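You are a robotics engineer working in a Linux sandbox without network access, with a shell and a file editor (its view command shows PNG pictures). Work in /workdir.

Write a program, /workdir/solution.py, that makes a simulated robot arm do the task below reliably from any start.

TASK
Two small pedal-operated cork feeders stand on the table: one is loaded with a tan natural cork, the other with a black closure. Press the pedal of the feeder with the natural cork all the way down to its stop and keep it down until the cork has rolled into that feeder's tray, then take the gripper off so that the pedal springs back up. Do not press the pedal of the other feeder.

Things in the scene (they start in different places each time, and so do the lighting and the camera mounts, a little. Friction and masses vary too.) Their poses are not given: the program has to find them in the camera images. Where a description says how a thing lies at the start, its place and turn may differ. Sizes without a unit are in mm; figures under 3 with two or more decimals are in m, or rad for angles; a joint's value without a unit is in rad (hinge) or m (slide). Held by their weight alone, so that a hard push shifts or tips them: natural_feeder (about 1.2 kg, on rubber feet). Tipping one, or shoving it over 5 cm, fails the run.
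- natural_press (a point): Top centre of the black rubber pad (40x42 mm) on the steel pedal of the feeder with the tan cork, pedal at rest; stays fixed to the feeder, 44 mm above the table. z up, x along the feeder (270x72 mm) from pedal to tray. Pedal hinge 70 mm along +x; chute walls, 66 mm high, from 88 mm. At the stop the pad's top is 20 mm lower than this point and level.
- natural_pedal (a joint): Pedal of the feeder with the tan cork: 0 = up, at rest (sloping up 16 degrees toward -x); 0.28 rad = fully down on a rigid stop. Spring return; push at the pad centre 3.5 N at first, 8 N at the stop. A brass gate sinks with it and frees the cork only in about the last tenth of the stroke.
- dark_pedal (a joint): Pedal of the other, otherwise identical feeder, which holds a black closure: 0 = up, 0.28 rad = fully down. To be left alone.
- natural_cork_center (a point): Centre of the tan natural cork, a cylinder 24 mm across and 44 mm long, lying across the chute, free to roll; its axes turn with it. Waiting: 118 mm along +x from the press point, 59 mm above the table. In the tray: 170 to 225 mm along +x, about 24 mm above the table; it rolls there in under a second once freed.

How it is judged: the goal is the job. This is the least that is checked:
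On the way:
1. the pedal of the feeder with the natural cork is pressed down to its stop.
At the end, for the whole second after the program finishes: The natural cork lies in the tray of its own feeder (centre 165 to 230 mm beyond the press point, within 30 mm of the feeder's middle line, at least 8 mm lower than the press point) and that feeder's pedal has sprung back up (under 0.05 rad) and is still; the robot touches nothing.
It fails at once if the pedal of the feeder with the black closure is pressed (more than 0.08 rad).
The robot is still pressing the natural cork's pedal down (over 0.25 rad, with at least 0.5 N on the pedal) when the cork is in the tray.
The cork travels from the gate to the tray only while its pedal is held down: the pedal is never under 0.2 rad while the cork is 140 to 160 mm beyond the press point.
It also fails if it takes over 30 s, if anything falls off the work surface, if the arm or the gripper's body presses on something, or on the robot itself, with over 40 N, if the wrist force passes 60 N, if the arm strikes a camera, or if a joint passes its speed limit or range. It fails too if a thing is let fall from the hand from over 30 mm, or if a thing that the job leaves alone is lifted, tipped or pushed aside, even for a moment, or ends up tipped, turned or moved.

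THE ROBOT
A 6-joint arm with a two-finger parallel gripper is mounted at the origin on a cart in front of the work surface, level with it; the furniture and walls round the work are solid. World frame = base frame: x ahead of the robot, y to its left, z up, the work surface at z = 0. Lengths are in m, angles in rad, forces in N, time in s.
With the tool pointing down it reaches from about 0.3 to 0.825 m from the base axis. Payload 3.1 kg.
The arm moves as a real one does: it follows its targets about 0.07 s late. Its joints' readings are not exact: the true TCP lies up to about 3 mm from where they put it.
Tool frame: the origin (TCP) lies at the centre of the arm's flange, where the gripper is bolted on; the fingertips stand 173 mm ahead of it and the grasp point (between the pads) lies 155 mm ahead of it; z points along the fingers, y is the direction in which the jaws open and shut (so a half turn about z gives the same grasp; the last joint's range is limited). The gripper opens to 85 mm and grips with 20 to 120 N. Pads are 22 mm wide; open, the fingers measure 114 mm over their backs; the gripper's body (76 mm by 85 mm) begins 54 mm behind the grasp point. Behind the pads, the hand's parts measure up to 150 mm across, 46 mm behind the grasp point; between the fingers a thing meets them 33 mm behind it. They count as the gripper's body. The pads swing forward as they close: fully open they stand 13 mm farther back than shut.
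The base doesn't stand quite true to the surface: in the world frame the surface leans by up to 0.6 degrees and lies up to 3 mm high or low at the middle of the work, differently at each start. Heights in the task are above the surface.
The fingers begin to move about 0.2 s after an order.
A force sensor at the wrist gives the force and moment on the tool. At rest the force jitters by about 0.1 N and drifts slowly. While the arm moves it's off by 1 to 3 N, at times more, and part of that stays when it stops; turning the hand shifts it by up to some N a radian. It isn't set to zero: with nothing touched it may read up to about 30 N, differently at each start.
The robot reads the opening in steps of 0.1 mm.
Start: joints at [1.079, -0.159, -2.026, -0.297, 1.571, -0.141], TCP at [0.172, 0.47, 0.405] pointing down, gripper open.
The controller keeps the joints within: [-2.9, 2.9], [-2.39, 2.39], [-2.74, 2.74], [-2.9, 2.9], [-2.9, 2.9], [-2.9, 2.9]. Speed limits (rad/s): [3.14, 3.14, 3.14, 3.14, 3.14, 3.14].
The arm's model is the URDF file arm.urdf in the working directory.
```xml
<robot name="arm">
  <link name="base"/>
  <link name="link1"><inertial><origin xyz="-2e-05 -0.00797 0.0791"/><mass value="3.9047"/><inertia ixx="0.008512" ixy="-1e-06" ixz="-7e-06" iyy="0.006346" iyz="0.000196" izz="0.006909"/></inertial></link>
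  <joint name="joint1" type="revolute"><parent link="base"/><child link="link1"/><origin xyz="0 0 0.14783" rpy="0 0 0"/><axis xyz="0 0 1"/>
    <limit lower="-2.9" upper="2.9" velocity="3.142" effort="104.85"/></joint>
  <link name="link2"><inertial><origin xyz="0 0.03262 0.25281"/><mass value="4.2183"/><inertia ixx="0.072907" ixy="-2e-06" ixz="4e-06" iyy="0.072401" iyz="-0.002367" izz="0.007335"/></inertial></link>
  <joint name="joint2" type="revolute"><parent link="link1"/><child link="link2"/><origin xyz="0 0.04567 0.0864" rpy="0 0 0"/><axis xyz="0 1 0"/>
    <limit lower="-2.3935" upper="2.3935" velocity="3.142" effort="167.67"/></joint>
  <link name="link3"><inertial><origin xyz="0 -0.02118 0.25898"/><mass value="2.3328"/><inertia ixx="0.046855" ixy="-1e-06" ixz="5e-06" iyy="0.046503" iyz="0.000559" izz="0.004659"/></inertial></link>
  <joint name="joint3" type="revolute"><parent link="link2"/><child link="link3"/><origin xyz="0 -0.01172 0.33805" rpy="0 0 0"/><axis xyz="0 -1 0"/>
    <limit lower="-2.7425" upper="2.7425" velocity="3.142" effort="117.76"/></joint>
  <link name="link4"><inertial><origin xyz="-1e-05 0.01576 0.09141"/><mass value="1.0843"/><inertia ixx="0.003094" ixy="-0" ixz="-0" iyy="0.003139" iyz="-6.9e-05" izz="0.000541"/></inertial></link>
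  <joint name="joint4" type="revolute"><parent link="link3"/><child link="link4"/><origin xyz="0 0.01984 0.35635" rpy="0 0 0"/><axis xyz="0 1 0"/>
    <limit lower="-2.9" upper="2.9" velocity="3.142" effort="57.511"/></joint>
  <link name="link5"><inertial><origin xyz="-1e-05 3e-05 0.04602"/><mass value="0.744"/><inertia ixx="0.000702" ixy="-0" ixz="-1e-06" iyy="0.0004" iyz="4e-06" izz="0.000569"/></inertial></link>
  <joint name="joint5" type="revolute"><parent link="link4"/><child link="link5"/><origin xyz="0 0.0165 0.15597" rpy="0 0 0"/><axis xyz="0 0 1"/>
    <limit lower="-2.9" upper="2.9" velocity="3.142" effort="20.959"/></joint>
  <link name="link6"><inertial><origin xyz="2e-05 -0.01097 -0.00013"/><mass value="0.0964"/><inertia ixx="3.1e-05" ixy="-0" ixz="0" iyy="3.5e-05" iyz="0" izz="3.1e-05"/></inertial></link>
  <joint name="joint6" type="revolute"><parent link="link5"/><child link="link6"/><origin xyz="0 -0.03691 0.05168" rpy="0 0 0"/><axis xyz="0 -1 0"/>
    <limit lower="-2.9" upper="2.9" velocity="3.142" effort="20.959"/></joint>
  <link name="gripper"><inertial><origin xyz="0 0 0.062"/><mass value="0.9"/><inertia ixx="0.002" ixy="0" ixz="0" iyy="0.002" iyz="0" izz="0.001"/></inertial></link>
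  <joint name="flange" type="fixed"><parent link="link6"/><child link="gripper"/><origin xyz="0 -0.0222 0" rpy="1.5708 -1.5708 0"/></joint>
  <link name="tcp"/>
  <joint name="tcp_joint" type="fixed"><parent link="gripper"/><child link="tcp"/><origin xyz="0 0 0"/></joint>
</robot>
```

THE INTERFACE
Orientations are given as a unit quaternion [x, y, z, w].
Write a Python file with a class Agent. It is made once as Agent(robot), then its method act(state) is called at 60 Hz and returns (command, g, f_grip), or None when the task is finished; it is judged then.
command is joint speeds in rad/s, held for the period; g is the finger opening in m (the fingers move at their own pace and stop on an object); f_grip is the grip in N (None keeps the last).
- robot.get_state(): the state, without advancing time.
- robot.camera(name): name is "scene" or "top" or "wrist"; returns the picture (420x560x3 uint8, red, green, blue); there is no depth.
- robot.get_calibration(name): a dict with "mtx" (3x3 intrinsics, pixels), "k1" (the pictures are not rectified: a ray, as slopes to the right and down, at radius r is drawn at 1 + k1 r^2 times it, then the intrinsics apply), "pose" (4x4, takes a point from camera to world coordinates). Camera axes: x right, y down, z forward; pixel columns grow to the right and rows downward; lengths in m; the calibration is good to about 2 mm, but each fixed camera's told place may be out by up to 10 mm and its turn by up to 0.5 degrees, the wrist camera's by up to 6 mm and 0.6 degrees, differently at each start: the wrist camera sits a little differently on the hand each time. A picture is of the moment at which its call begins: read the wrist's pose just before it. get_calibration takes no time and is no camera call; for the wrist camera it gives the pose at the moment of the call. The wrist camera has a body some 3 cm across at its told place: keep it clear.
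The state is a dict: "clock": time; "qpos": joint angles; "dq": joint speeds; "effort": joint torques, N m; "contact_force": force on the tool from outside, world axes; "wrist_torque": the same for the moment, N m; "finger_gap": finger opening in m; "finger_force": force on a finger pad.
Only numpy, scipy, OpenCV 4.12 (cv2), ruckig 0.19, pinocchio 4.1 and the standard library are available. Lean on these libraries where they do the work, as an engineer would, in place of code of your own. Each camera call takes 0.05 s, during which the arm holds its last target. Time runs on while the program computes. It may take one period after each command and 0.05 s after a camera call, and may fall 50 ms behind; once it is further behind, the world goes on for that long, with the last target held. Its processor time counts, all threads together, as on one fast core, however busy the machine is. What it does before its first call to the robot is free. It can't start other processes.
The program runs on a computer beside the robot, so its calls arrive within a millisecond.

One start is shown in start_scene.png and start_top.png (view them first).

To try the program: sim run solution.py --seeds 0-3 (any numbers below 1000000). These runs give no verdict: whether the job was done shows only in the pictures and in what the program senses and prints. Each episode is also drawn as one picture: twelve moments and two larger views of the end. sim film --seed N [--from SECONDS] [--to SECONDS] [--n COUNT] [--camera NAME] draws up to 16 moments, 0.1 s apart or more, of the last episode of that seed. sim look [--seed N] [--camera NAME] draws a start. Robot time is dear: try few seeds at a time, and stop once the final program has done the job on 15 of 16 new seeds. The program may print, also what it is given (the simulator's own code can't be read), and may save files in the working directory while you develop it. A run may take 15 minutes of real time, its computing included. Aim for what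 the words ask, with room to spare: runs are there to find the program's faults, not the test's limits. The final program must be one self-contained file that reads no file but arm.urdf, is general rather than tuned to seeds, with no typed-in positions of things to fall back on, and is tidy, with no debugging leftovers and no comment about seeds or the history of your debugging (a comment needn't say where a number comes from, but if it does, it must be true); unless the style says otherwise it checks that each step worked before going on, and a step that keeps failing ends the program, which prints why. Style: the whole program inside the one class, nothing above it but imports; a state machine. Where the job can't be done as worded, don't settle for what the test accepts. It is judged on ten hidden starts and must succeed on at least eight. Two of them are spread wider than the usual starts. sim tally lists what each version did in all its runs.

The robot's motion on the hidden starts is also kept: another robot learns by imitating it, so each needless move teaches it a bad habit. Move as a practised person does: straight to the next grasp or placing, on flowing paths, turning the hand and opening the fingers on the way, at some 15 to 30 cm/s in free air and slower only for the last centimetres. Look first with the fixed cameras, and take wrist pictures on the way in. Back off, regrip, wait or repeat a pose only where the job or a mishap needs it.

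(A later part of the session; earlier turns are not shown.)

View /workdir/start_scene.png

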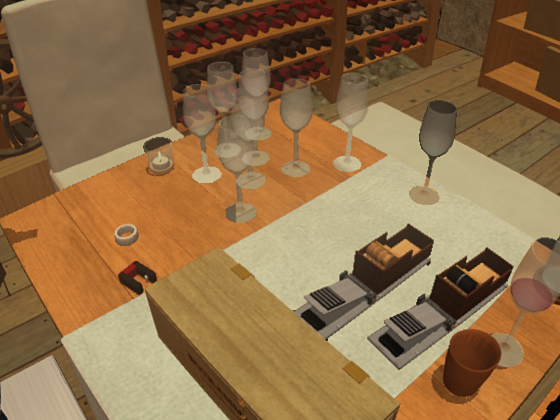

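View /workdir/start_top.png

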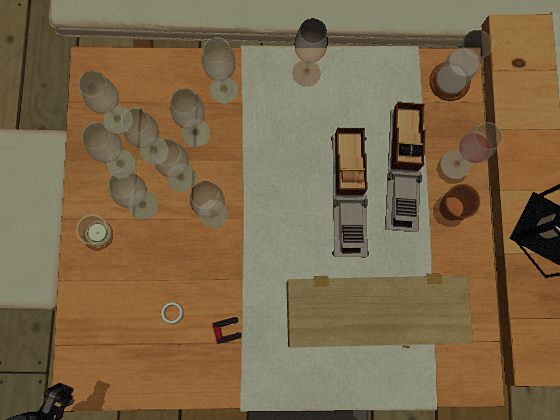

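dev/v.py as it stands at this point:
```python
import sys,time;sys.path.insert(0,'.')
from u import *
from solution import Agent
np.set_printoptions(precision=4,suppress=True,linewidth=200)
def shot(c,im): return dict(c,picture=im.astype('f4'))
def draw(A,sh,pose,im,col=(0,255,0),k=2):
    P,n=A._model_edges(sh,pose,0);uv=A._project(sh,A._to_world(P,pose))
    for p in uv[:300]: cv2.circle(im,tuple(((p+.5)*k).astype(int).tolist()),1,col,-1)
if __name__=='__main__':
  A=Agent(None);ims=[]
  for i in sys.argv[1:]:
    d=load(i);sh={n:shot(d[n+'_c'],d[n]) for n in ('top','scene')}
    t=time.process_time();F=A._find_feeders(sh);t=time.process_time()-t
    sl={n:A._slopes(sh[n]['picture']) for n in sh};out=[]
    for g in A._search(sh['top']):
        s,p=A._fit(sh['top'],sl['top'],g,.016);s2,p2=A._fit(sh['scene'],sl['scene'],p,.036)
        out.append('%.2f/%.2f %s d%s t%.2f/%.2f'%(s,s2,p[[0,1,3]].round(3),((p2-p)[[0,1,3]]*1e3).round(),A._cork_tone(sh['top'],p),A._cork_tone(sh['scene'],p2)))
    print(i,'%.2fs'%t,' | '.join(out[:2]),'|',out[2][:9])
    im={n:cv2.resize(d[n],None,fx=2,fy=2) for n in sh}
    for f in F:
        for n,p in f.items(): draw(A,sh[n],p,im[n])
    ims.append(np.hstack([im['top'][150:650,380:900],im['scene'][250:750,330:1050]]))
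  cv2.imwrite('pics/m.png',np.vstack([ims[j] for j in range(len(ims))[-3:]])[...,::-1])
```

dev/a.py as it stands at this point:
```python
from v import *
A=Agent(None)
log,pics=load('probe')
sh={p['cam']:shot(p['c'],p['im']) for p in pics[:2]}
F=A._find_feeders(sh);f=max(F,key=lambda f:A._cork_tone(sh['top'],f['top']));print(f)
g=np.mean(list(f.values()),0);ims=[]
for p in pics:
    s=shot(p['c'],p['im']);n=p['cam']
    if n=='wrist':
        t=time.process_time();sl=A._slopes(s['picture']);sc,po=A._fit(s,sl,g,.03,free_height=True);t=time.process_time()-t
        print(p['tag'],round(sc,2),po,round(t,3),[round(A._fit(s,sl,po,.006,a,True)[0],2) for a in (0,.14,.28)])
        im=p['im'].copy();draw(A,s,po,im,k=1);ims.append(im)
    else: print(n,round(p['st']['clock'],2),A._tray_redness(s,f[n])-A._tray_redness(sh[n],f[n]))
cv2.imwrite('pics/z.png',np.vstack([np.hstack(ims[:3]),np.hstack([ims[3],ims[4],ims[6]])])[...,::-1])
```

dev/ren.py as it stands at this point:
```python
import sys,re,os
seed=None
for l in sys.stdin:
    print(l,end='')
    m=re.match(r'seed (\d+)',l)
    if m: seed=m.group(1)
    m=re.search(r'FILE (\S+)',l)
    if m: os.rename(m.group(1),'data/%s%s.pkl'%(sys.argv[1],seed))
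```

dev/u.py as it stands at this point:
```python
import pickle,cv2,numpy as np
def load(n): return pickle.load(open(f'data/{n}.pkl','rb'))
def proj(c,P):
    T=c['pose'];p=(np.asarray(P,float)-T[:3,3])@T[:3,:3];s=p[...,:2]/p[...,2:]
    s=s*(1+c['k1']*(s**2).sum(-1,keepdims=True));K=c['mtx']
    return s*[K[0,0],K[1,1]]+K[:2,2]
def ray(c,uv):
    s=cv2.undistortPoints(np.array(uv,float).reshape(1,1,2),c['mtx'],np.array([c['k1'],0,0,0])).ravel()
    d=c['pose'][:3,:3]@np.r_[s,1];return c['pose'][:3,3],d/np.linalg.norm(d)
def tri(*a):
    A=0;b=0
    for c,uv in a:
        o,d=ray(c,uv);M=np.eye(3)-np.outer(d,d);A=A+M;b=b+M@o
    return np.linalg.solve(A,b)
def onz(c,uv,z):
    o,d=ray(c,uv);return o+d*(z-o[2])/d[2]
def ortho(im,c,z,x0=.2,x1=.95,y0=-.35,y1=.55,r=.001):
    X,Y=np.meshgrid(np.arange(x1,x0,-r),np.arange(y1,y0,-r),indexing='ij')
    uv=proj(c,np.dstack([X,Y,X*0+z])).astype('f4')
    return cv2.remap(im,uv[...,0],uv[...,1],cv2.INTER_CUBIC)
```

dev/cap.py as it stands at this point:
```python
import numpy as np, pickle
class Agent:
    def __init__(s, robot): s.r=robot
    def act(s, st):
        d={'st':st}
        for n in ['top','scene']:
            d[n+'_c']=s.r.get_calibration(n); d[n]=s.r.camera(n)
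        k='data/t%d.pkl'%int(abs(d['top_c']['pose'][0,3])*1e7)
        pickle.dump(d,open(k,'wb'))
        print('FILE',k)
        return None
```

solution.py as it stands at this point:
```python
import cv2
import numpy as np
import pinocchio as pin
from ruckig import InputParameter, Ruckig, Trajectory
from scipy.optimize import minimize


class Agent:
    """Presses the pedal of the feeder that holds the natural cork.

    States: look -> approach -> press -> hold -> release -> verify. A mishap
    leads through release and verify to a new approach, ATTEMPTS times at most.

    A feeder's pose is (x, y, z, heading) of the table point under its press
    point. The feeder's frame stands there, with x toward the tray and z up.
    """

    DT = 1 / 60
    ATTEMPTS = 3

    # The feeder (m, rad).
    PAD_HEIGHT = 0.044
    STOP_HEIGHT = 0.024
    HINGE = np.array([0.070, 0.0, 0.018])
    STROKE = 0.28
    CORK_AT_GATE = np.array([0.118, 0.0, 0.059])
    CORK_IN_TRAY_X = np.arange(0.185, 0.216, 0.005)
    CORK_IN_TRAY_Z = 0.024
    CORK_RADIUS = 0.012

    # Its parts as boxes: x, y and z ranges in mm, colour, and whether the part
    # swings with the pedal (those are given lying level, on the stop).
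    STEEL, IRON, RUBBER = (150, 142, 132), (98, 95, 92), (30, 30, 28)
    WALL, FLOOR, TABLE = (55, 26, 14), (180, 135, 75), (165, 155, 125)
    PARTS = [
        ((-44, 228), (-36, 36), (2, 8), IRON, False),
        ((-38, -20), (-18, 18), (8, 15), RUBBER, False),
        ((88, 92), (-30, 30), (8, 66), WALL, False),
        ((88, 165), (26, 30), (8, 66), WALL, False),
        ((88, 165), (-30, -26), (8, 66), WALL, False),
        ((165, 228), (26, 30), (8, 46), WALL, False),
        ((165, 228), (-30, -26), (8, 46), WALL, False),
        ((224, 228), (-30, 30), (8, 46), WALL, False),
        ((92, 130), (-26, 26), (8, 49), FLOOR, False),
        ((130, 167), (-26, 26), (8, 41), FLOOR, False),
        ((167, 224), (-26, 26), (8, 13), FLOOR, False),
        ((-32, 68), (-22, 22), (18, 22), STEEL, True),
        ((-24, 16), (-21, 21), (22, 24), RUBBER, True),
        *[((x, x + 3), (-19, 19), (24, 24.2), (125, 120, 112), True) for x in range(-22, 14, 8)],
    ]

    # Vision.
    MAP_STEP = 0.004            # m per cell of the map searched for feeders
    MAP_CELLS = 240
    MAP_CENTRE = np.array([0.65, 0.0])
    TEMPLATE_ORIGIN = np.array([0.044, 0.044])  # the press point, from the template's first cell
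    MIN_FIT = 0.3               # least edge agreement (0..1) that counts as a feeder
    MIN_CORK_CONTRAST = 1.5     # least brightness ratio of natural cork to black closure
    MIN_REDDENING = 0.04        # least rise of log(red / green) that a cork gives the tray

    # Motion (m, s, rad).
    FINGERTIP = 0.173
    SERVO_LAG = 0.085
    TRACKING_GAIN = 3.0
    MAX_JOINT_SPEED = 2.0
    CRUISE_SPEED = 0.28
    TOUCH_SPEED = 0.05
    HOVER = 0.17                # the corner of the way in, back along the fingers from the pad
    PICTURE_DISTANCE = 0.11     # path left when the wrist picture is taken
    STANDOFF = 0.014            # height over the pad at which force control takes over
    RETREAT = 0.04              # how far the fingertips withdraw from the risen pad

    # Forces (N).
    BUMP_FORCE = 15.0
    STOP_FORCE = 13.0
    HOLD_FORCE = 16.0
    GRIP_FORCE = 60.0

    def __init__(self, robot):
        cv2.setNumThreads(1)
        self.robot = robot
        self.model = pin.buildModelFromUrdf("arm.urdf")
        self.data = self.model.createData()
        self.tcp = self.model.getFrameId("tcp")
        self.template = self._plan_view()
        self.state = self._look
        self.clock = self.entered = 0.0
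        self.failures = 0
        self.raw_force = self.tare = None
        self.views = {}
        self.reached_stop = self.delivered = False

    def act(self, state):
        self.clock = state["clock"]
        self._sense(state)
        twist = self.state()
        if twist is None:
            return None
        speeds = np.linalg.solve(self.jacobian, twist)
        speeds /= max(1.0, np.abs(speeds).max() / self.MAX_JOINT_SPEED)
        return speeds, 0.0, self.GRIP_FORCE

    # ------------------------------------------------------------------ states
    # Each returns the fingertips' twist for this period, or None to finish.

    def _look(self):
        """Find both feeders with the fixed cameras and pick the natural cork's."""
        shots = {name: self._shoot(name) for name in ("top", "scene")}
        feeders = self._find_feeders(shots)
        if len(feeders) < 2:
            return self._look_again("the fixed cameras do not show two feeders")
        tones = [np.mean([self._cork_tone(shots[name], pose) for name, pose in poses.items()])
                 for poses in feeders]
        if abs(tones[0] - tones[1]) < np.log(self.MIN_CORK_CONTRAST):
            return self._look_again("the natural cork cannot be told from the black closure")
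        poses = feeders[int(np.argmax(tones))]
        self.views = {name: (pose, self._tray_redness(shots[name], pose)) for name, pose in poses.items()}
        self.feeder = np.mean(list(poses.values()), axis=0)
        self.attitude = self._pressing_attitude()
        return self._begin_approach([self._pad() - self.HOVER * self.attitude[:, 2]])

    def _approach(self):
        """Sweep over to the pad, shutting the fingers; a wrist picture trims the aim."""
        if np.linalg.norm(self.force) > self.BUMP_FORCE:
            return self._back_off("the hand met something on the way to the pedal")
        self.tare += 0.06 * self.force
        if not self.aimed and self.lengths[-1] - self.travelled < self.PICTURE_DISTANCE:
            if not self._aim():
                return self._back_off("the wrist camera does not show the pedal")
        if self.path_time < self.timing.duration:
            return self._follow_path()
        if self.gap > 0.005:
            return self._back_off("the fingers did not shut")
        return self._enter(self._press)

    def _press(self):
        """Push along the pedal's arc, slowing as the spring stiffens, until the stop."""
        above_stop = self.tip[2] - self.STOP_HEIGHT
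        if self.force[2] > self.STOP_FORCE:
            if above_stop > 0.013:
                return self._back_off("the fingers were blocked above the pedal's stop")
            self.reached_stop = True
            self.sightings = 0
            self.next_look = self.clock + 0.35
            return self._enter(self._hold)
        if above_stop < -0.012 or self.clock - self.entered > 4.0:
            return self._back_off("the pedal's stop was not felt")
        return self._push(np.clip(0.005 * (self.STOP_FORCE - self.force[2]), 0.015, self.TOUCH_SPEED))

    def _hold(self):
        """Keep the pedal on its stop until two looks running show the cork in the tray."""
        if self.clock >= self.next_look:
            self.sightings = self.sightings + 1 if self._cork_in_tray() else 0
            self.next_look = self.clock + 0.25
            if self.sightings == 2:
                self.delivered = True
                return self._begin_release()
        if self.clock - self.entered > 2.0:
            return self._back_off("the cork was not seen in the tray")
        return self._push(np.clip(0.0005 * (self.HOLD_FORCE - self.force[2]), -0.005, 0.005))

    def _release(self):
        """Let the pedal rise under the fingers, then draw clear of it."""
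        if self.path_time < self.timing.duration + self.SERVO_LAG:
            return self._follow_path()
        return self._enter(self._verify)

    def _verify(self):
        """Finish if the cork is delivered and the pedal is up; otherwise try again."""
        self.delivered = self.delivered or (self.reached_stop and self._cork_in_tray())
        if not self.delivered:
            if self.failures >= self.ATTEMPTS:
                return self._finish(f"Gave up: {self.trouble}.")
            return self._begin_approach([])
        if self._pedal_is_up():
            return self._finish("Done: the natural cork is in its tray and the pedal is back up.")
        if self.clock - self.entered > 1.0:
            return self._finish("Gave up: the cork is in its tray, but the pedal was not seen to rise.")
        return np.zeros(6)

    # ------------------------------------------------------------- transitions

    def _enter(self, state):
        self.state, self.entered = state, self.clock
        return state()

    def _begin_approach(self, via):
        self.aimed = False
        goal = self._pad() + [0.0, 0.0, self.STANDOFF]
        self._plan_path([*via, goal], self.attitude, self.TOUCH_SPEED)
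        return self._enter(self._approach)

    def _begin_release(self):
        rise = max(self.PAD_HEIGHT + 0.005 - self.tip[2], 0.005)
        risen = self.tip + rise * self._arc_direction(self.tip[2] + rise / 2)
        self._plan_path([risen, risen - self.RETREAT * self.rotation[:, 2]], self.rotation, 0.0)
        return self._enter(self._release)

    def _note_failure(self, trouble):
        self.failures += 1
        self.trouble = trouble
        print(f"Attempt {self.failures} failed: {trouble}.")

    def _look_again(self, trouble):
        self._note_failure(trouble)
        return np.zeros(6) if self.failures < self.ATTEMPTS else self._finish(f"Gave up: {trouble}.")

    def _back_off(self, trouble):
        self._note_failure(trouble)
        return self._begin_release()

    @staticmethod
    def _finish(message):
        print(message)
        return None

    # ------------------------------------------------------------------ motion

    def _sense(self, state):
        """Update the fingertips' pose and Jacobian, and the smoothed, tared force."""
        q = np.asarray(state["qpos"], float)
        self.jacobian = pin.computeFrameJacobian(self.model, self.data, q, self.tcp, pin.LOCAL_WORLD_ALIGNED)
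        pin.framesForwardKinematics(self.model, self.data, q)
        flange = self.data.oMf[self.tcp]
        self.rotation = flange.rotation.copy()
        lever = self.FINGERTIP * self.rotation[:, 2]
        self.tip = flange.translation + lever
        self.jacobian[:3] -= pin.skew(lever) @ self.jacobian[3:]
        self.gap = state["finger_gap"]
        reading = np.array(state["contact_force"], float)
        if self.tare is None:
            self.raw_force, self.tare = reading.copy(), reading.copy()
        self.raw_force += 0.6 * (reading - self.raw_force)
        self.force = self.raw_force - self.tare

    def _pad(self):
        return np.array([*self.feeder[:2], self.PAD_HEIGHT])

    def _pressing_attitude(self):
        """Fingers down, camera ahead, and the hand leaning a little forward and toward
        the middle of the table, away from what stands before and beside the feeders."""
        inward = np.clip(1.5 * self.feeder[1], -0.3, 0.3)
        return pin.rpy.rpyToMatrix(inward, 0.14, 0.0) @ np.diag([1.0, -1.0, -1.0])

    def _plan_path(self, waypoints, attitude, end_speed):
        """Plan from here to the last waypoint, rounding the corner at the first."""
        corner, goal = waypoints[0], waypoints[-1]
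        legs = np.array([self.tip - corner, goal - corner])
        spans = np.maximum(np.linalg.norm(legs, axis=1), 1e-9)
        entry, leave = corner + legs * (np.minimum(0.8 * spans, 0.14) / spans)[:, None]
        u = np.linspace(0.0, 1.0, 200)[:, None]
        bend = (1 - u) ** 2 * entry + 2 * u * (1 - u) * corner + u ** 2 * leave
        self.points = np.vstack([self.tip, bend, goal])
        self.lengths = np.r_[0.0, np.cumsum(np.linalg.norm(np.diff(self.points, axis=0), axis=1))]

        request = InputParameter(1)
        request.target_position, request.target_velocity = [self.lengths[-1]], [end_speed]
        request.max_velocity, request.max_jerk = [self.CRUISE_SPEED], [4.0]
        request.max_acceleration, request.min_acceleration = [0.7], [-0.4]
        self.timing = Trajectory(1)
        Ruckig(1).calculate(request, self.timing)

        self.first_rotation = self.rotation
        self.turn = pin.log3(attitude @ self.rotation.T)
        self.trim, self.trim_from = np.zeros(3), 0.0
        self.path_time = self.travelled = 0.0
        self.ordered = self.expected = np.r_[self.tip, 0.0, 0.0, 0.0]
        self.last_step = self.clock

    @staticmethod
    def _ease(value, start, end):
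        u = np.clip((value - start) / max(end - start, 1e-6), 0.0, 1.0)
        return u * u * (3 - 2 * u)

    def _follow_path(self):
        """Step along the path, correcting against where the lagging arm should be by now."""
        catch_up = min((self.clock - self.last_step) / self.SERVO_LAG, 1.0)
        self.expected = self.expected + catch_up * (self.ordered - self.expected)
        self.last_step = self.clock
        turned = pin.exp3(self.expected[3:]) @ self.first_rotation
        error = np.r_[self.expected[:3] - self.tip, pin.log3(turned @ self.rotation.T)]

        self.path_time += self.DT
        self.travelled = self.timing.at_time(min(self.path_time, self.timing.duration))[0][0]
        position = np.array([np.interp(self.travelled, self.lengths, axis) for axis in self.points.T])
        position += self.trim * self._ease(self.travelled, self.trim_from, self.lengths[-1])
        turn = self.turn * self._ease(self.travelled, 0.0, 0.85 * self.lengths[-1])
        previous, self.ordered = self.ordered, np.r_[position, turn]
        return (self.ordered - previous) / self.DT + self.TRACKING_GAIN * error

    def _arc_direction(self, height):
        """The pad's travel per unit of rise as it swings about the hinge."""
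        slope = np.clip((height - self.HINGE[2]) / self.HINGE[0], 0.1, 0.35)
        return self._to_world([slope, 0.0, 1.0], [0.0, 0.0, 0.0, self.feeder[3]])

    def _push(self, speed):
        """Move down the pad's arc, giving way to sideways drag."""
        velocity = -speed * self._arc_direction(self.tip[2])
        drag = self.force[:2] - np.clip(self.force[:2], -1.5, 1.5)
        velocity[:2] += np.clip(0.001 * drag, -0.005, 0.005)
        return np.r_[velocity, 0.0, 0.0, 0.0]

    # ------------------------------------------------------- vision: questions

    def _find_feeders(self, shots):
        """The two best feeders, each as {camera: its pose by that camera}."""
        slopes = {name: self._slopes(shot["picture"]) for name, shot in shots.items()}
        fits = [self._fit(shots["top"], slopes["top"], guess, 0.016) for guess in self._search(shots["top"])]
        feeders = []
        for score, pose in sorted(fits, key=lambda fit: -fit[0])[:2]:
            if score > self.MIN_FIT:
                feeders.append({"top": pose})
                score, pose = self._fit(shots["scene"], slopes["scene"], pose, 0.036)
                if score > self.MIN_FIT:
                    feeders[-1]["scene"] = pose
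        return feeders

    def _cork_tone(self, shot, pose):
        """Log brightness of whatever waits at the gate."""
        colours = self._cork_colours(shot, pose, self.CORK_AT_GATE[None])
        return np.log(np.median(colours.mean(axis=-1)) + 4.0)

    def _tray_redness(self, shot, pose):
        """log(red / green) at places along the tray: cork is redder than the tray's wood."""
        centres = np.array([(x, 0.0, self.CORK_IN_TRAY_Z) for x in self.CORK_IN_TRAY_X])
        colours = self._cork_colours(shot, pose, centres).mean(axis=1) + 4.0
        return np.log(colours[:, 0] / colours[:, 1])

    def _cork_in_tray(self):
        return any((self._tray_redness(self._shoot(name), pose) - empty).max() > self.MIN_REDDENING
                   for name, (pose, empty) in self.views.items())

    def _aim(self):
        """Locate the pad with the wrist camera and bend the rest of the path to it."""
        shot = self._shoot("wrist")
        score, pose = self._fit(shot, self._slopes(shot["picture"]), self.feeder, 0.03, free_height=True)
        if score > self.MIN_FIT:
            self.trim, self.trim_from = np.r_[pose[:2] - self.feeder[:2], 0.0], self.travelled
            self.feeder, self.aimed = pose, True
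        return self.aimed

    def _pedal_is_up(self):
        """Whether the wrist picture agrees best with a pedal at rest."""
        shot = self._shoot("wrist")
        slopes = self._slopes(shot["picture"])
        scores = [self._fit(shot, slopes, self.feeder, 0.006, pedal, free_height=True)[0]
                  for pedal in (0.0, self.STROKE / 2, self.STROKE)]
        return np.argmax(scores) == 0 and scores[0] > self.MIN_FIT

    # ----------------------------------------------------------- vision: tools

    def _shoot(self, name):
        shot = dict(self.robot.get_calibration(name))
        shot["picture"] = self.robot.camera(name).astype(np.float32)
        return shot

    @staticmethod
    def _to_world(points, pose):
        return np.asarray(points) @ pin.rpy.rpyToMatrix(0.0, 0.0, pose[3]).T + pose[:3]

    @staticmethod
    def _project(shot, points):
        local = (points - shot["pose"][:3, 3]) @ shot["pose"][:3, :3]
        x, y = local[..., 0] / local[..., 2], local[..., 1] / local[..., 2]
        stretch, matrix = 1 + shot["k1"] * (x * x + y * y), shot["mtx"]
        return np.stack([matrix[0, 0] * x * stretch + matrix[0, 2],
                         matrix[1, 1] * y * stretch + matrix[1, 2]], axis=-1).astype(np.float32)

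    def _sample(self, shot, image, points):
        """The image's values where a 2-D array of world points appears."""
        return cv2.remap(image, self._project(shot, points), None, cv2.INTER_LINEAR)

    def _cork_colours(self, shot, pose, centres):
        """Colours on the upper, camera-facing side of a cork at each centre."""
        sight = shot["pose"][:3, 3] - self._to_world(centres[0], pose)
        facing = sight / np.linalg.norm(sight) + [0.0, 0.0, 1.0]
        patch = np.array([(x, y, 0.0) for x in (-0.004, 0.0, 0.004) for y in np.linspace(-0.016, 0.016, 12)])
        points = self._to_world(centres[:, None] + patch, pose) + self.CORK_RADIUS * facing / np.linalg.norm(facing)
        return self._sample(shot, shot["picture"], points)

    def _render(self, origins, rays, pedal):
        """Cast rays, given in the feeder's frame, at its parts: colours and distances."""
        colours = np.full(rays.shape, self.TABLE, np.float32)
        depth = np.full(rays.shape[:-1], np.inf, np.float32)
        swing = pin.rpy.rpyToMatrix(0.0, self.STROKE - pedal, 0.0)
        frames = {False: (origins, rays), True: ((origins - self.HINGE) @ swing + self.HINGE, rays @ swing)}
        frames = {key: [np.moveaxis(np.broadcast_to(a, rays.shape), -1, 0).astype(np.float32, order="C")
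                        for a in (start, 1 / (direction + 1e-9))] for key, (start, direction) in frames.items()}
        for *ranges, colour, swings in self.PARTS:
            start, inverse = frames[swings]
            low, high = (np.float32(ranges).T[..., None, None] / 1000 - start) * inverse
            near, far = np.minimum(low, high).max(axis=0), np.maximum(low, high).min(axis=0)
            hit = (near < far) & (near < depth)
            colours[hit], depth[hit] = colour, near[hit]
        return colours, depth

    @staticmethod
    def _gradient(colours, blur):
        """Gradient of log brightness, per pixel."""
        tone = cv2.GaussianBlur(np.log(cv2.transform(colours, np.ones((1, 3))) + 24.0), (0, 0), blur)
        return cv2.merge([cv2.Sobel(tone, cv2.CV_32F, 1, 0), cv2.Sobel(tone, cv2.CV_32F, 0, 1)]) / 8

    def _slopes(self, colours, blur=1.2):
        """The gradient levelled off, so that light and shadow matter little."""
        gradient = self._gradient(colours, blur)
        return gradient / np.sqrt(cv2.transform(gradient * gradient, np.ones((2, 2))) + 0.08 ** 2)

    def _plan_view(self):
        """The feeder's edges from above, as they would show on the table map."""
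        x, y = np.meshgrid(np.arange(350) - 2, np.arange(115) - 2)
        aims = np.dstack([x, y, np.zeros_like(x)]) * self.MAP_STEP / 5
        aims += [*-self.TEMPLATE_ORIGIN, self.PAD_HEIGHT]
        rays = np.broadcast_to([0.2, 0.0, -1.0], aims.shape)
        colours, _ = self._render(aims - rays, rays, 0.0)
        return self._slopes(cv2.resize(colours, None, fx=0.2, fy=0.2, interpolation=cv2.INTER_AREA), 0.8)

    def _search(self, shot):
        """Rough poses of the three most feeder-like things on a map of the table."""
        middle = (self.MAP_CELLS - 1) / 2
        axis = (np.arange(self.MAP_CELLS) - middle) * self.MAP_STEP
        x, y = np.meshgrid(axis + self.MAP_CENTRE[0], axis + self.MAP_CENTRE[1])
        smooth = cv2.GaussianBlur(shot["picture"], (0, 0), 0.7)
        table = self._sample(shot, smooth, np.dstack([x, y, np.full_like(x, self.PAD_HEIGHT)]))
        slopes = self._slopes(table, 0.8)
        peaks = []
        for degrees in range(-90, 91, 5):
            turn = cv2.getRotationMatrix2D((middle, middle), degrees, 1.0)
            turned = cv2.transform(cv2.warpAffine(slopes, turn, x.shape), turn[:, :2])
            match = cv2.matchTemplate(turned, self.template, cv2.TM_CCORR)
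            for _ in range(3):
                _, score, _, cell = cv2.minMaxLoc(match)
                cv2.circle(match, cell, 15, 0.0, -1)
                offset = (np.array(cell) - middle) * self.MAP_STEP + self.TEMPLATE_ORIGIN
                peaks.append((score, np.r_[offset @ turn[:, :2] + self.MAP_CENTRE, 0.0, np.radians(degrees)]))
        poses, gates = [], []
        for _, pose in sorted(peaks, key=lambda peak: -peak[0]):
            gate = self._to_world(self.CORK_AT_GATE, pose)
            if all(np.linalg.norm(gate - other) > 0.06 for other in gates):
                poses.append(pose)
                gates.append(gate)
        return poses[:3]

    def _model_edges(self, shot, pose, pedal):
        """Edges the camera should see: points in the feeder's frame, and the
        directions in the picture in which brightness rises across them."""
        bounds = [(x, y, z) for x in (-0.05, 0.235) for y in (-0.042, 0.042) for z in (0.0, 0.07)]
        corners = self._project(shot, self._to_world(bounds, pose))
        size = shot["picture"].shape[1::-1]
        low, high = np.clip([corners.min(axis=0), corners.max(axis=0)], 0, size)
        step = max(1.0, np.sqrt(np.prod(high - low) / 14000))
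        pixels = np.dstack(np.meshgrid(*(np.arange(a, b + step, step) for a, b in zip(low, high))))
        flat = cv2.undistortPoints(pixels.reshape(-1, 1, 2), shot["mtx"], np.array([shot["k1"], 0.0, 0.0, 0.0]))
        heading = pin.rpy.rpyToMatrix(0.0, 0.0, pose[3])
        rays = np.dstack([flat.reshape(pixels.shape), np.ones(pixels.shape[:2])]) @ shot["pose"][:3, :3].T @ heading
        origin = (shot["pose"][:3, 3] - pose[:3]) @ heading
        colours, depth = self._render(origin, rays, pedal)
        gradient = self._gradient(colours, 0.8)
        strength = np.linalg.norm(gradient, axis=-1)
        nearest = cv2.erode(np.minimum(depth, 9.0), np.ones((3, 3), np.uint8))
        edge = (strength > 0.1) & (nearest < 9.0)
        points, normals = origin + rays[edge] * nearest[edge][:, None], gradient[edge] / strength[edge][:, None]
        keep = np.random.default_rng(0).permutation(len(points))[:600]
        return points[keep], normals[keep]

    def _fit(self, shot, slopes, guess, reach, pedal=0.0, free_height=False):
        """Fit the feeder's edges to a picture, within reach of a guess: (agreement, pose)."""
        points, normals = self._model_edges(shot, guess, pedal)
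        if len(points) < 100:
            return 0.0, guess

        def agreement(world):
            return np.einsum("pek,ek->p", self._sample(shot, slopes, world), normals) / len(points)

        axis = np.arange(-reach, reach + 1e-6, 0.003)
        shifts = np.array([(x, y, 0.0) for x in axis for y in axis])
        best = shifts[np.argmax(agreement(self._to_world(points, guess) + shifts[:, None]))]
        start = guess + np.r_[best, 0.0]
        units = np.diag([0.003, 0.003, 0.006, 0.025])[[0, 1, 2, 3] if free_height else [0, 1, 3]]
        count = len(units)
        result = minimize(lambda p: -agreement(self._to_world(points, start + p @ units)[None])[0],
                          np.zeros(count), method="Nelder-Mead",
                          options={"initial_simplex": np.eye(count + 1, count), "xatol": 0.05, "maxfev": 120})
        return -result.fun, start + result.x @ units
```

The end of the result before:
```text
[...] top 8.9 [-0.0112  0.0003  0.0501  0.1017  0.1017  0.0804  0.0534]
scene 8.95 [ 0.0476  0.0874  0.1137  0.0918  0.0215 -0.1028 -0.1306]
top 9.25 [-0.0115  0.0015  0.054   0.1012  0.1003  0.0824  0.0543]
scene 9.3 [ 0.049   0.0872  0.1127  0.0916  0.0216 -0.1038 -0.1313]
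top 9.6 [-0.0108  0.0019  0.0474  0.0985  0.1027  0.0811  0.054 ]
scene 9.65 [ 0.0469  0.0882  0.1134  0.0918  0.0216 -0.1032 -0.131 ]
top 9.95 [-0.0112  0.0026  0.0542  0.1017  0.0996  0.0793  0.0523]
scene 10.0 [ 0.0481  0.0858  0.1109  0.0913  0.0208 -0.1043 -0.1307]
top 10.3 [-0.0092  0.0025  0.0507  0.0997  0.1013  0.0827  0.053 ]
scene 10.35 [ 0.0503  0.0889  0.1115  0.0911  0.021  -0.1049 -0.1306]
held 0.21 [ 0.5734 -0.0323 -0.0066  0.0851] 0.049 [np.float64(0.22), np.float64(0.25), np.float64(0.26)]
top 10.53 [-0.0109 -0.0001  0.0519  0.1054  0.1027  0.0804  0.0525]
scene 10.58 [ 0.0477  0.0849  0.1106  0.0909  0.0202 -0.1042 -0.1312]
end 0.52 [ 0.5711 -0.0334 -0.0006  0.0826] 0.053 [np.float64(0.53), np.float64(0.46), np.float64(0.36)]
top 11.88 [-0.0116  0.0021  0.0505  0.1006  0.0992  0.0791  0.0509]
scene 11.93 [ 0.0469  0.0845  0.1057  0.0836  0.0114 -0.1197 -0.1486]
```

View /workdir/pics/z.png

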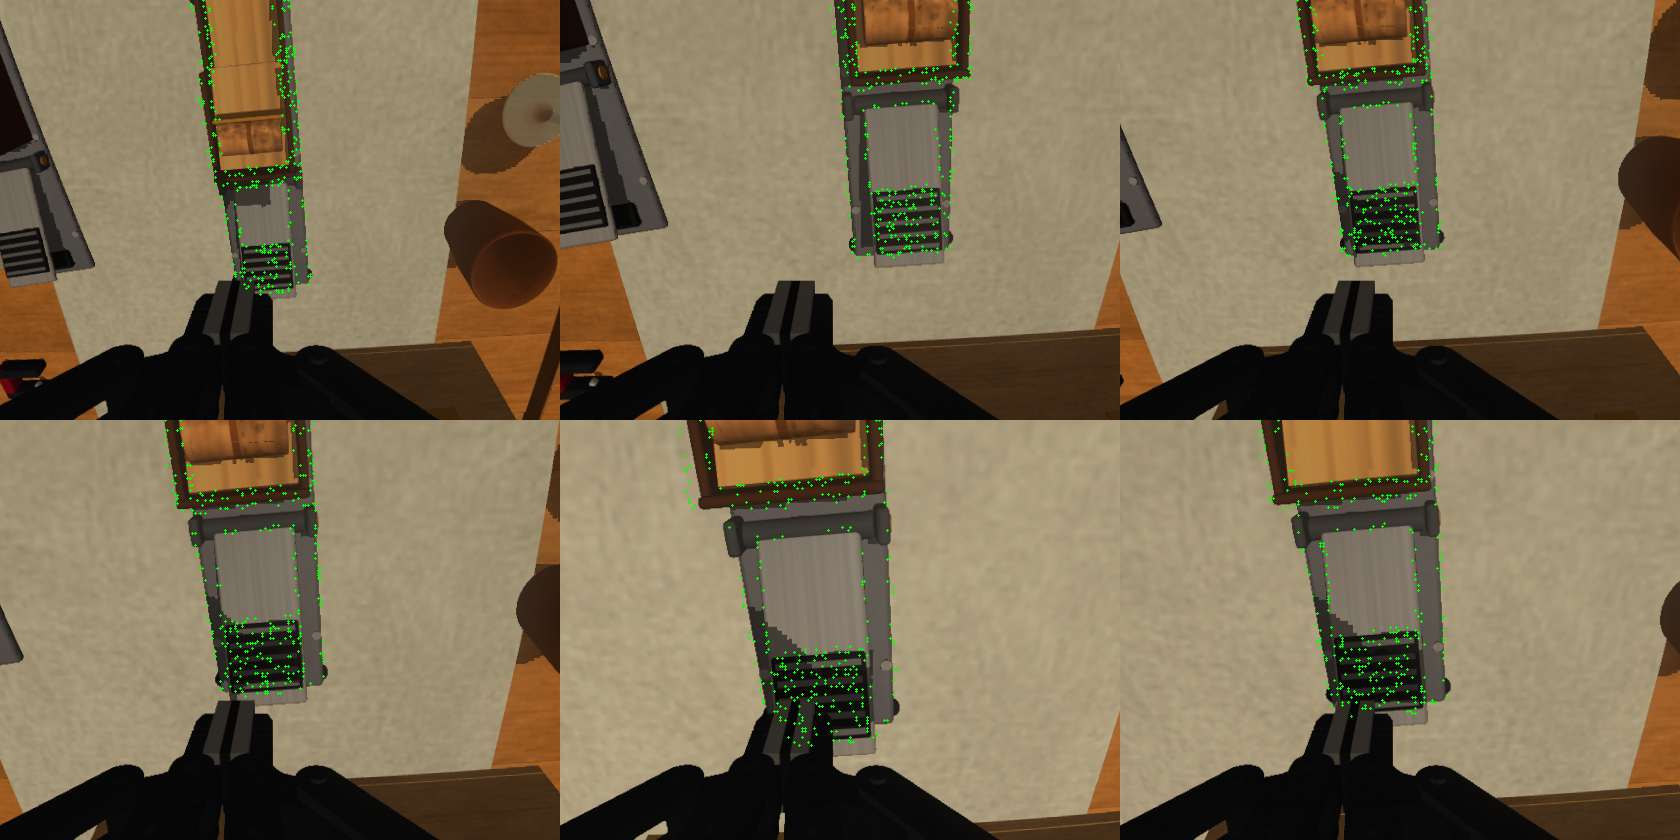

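```bash
cd /workdir; python - <<'E'
s=open('solution.py').read()
s=s.replace('''    MIN_FIT = 0.3               # least edge agreement (0..1) that counts as a feeder
''','''    MIN_FIT = 0.45              # least edge agreement (0..1) that counts as a feeder
    MIN_WRIST_FIT = 0.3         # the same close up, where the hand casts shadows
    WRIST_BLUR = 2.0            # px
''')
s=s.replace('''self._fit(shot, self._slopes(shot["picture"]), self.feeder, 0.03, free_height=True)
        if score > self.MIN_FIT:''','''self._fit(shot, slopes, self.feeder, 0.03, free_height=True)
        if score > self.MIN_WRIST_FIT:''').replace('''        shot = self._shoot("wrist")
        score, pose''','''        shot = self._shoot("wrist")
        slopes = self._slopes(shot["picture"], self.WRIST_BLUR)
        score, pose''').replace('''        slopes = self._slopes(shot["picture"])
        scores''','''        slopes = self._slopes(shot["picture"], self.WRIST_BLUR)
        scores''').replace("scores[0] > self.MIN_FIT","scores[0] > self.MIN_WRIST_FIT")
s=s.replace('[:600]','[:450]').replace('/ 14000','/ 11000')
open('solution.py','w').write(s)
E
cat > dev/a.py <<'E'
from v import *
A=Agent(None)
log,pics=load('probe');rng=np.random.default_rng(0)
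for p in pics:
  if p['cam']=='wrist' and p['tag'] in('side','mid','mv'):
    s=shot(p['c'],p['im'])
    for blur in (1.2,2.0):
        R=[];t=time.process_time()
        for k in range(40):
            sl=A._slopes(s['picture'],blur);g=np.array([.571,-.033,0,.085])+rng.uniform(-1,1,4)*[.025,.025,.01,.04]
            sc,po=A._fit(s,sl,g,.03,free_height=True);R.append([sc,*po])
        R=np.array(R);print(p['tag'],blur,R.min(0),R.max(0),(time.process_time()-t)/40)
E
OMP_NUM_THREADS=1 python dev/a.py
cat > dev/wrap.py <<'E'

import pickle, time
Base=Agent
class Agent(Base):
    def __init__(s,r):
        super().__init__(r); s.log=[]; s.pics=[]; s.ev=[]; s.neg=False
    def _shoot(s,n):
        sh=super()._shoot(n); s.pics.append(dict(cam=n,t=s.clock,state=s.state.__name__,c={k:sh[k] for k in('mtx','k1','pose')},im=sh['picture'].astype('u1'))); return sh
    def _enter(s,st):
        print('%.2f'%s.clock,st.__name__,s.tip.round(4),s.force.round(1),s.feeder.round(4)); return super()._enter(st)
    def _fit(s,sh,sl,g,reach,pedal=0.,free_height=False):
        r=super()._fit(sh,sl,g,reach,pedal,free_height)
        if free_height: print('   fit',pedal,round(r[0],2),((r[1]-g)*1e3).round(1))
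        return r
    def _tray_redness(s,sh,pose):
        r=super()._tray_redness(sh,pose)
        for n,(p,e) in s.views.items():
            if p is pose: print('   tray %.2f'%s.clock,n,(r-e).round(2))
        return r
    def act(s,st):
        if NEG and not s.neg and s.state==s._press and s.force[2]>4:
            s.neg=True; print('  negative:')
            for n,(p,e) in s.views.items(): s._tray_redness(s._shoot(n),p)
        r=super().act(st)
        s.log.append((st['clock'],*s.tip,*s.force,*st['qpos'],*(r[0] if r else np.zeros(6))))
        if r is None:
            k='data/t%d.pkl'%int(abs(s.pics[0]['c']['pose'][0,3])*1e7)
            pickle.dump(dict(log=np.array(s.log),pics=s.pics,views=s.views,feeder=getattr(s,'feeder',None)),open(k,'wb')); print('FILE',k)
        return r
E
(cat solution.py; echo NEG=True; cat dev/wrap.py) > dev/run.py; sim run dev/run.py --seeds 2-3 | python dev/ren.py r
```

```text
side 1.2 [ 0.4206  0.5606 -0.0347 -0.0112  0.0744] [ 0.6256  0.5745 -0.0323  0.0031  0.109 ] 0.04552278445
side 2.0 [ 0.442   0.5598 -0.0347 -0.0056  0.0726] [ 0.6155  0.5727 -0.0324  0.0029  0.1006] 0.04174975112499999
mid 1.2 [ 0.4184  0.5581 -0.0338 -0.013   0.0675] [ 0.6118  0.5731 -0.0316  0.0023  0.0917] 0.040146384675
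mid 2.0 [ 0.4682  0.5596 -0.0344 -0.0121  0.0724] [ 0.6252  0.5734 -0.0327  0.0008  0.0866] 0.045079143050000006
mv 1.2 [ 0.412   0.5602 -0.034  -0.0112  0.0649] [ 0.5985  0.5749 -0.0322  0.0063  0.0973] 0.04253004600000001
mv 2.0 [ 0.4319  0.5591 -0.0337 -0.0131  0.0687] [ 0.617   0.5736 -0.0322  0.0019  0.0923] 0.04263183175000003
seed 2: ran (6.95 s, 0.13 s of it while the program computed)
  peaks (forces smoothed over 0.04 s; joint_speed as a share of its limit): {'wrist_N': 18.75, 'joint_speed': 0.23}
  printed:
    0.00 _approach [0.1696 0.4662 0.2265] [0. 0. 0.] [ 0.5521  0.2134  0.     -0.317 ]
       fit 0.0 0.65 [-4.7 -8.5 -0.5  7.6]
    2.98 _press [0.5453 0.2077 0.0624] [-0.2  0.8  0.3] [ 5.474e-01  2.049e-01 -5.000e-04 -3.095e-01]
      negative:
       tray 3.33 top [-0.01 -0.01 -0.01 -0.01 -0.   -0.   -0.  ]
       tray 3.33 scene [-0.01 -0.02 -0.02 -0.01 -0.01 -0.01 -0.02]
    3.98 _hold [0.5365 0.2114 0.0241] [-3.6 -3.1 14.8] [ 5.474e-01  2.049e-01 -5.000e-04 -3.095e-01]
       tray 4.33 top [-0.01 -0.01  0.01  0.07  0.14  0.13  0.13]
       tray 4.58 top [-0.01 -0.01  0.01  0.08  0.14  0.13  0.12]
    4.58 _release [0.5369 0.2114 0.024 ] [-1.6 -1.7 17. ] [ 5.474e-01  2.049e-01 -5.000e-04 -3.095e-01]
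    5.60 _verify [0.5495 0.1952 0.0889] [ 0.1 -0.2  0.3] [ 5.474e-01  2.049e-01 -5.000e-04 -3.095e-01]
       fit 0.0 0.54 [-0.3  0.7  0.2 -2.5]
       fit 0.14 0.42 [ -1.4   2.    3.3 -12.2]
       fit 0.28 0.39 [-0.1  0.5 -1.1 -0.4]
    Done: the natural cork is in its tray and the pedal is back up.
    FILE data/t3212437.pkl
seed 3: ran (7.91 s, 0.21 s of it while the program computed)
  peaks (forces smoothed over 0.04 s; joint_speed as a share of its limit): {'wrist_N': 17.32, 'joint_speed': 0.22}
  printed:
    0.00 _approach [0.1712 0.4656 0.2265] [0. 0. 0.] [ 0.5568 -0.1604  0.     -0.0833]
       fit 0.0 0.73 [  0.7   3.5  -1.8 -10.8]
    3.89 _press [ 0.5566 -0.1565  0.062 ] [-0.1  0.1 -0.1] [ 0.5576 -0.157  -0.0018 -0.0941]
      negative:
       tray 4.41 top [-0.01 -0.01 -0.01 -0.01 -0.01 -0.01 -0.01]
       tray 4.41 scene [-0.11 -0.11 -0.12 -0.13 -0.1  -0.06  0.  ]
    4.92 _hold [ 0.5468 -0.1554  0.021 ] [-4.4  3.2 13.2] [ 0.5576 -0.157  -0.0018 -0.0941]
       tray 5.28 top [-0.01 -0.    0.02  0.08  0.12  0.11  0.09]
       tray 5.53 top [-0.01 -0.01  0.02  0.08  0.12  0.11  0.1 ]
    5.53 _release [ 0.5471 -0.1551  0.0209] [-1.8  0.3 14.4] [ 0.5576 -0.157  -0.0018 -0.0941]
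    6.56 _verify [ 0.5605 -0.1427  0.0895] [-0.1  0.   0. ] [ 0.5576 -0.157  -0.0018 -0.0941]
       fit 0.0 0.63 [ 0.2 -0.7 -0.4  9.6]
       fit 0.14 0.49 [ 0.8 -0.1  5.5 10.5]
       fit 0.28 0.47 [ 1.3 -1.1 -5.1 -0.7]
    Done: the natural cork is in its tray and the pedal is back up.
    FILE data/t3247588.pkl
seed 2 drawn, picture: /workdir/pics/film_15_2.png
seed 3 drawn, picture: /workdir/pics/film_15_3.png
2 run
```

View /workdir/pics/film_15_2.png

```bash
cd /workdir; cat > dev/p.py <<'E'
from u import *
import sys
np.set_printoptions(precision=4,suppress=True,linewidth=200)
rows=[];pics=[]
for n in sys.argv[1:]:
    d=load(n);L=d['log'];t=L[:,0];v=np.linalg.norm(np.diff(L[:,1:4],axis=0),axis=1)/np.diff(t)
    im=np.full((300,1600,3),255,'u1')
    def pl(t,y,s,c,o=280): cv2.polylines(im,[np.c_[t*220,o-y*s].astype('i4')],False,c,1,cv2.LINE_AA)
    for k in range(8): cv2.line(im,(k*220,0),(k*220,300),(220,220,220))
    for k in range(4): cv2.line(im,(0,280-80*k),(1600,280-80*k),(220,220,220))
    pl(t[1:],v,800,(0,0,0));pl(t,L[:,3],800,(0,150,0));pl(t,L[:,6],8,(255,0,0),200);pl(t,L[:,4],8,(0,0,255),200);pl(t,L[:,5],8,(200,0,200),200)
    rows.append(im)
    w=[p['im'] for p in d['pics'] if p['cam']=='wrist'];tp=[p['im'] for p in d['pics'] if p['cam']=='top'];sc=[p['im'] for p in d['pics'] if p['cam']=='scene']
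    pics.append(np.hstack([w[0],w[-1],tp[-1]]))
cv2.imwrite('pics/m.png',np.vstack(rows)[...,::-1]);cv2.imwrite('pics/z.png',np.vstack(pics)[...,::-1])
E
python dev/p.py r2 r3
```

View /workdir/pics/m.png

View /workdir/pics/z.png

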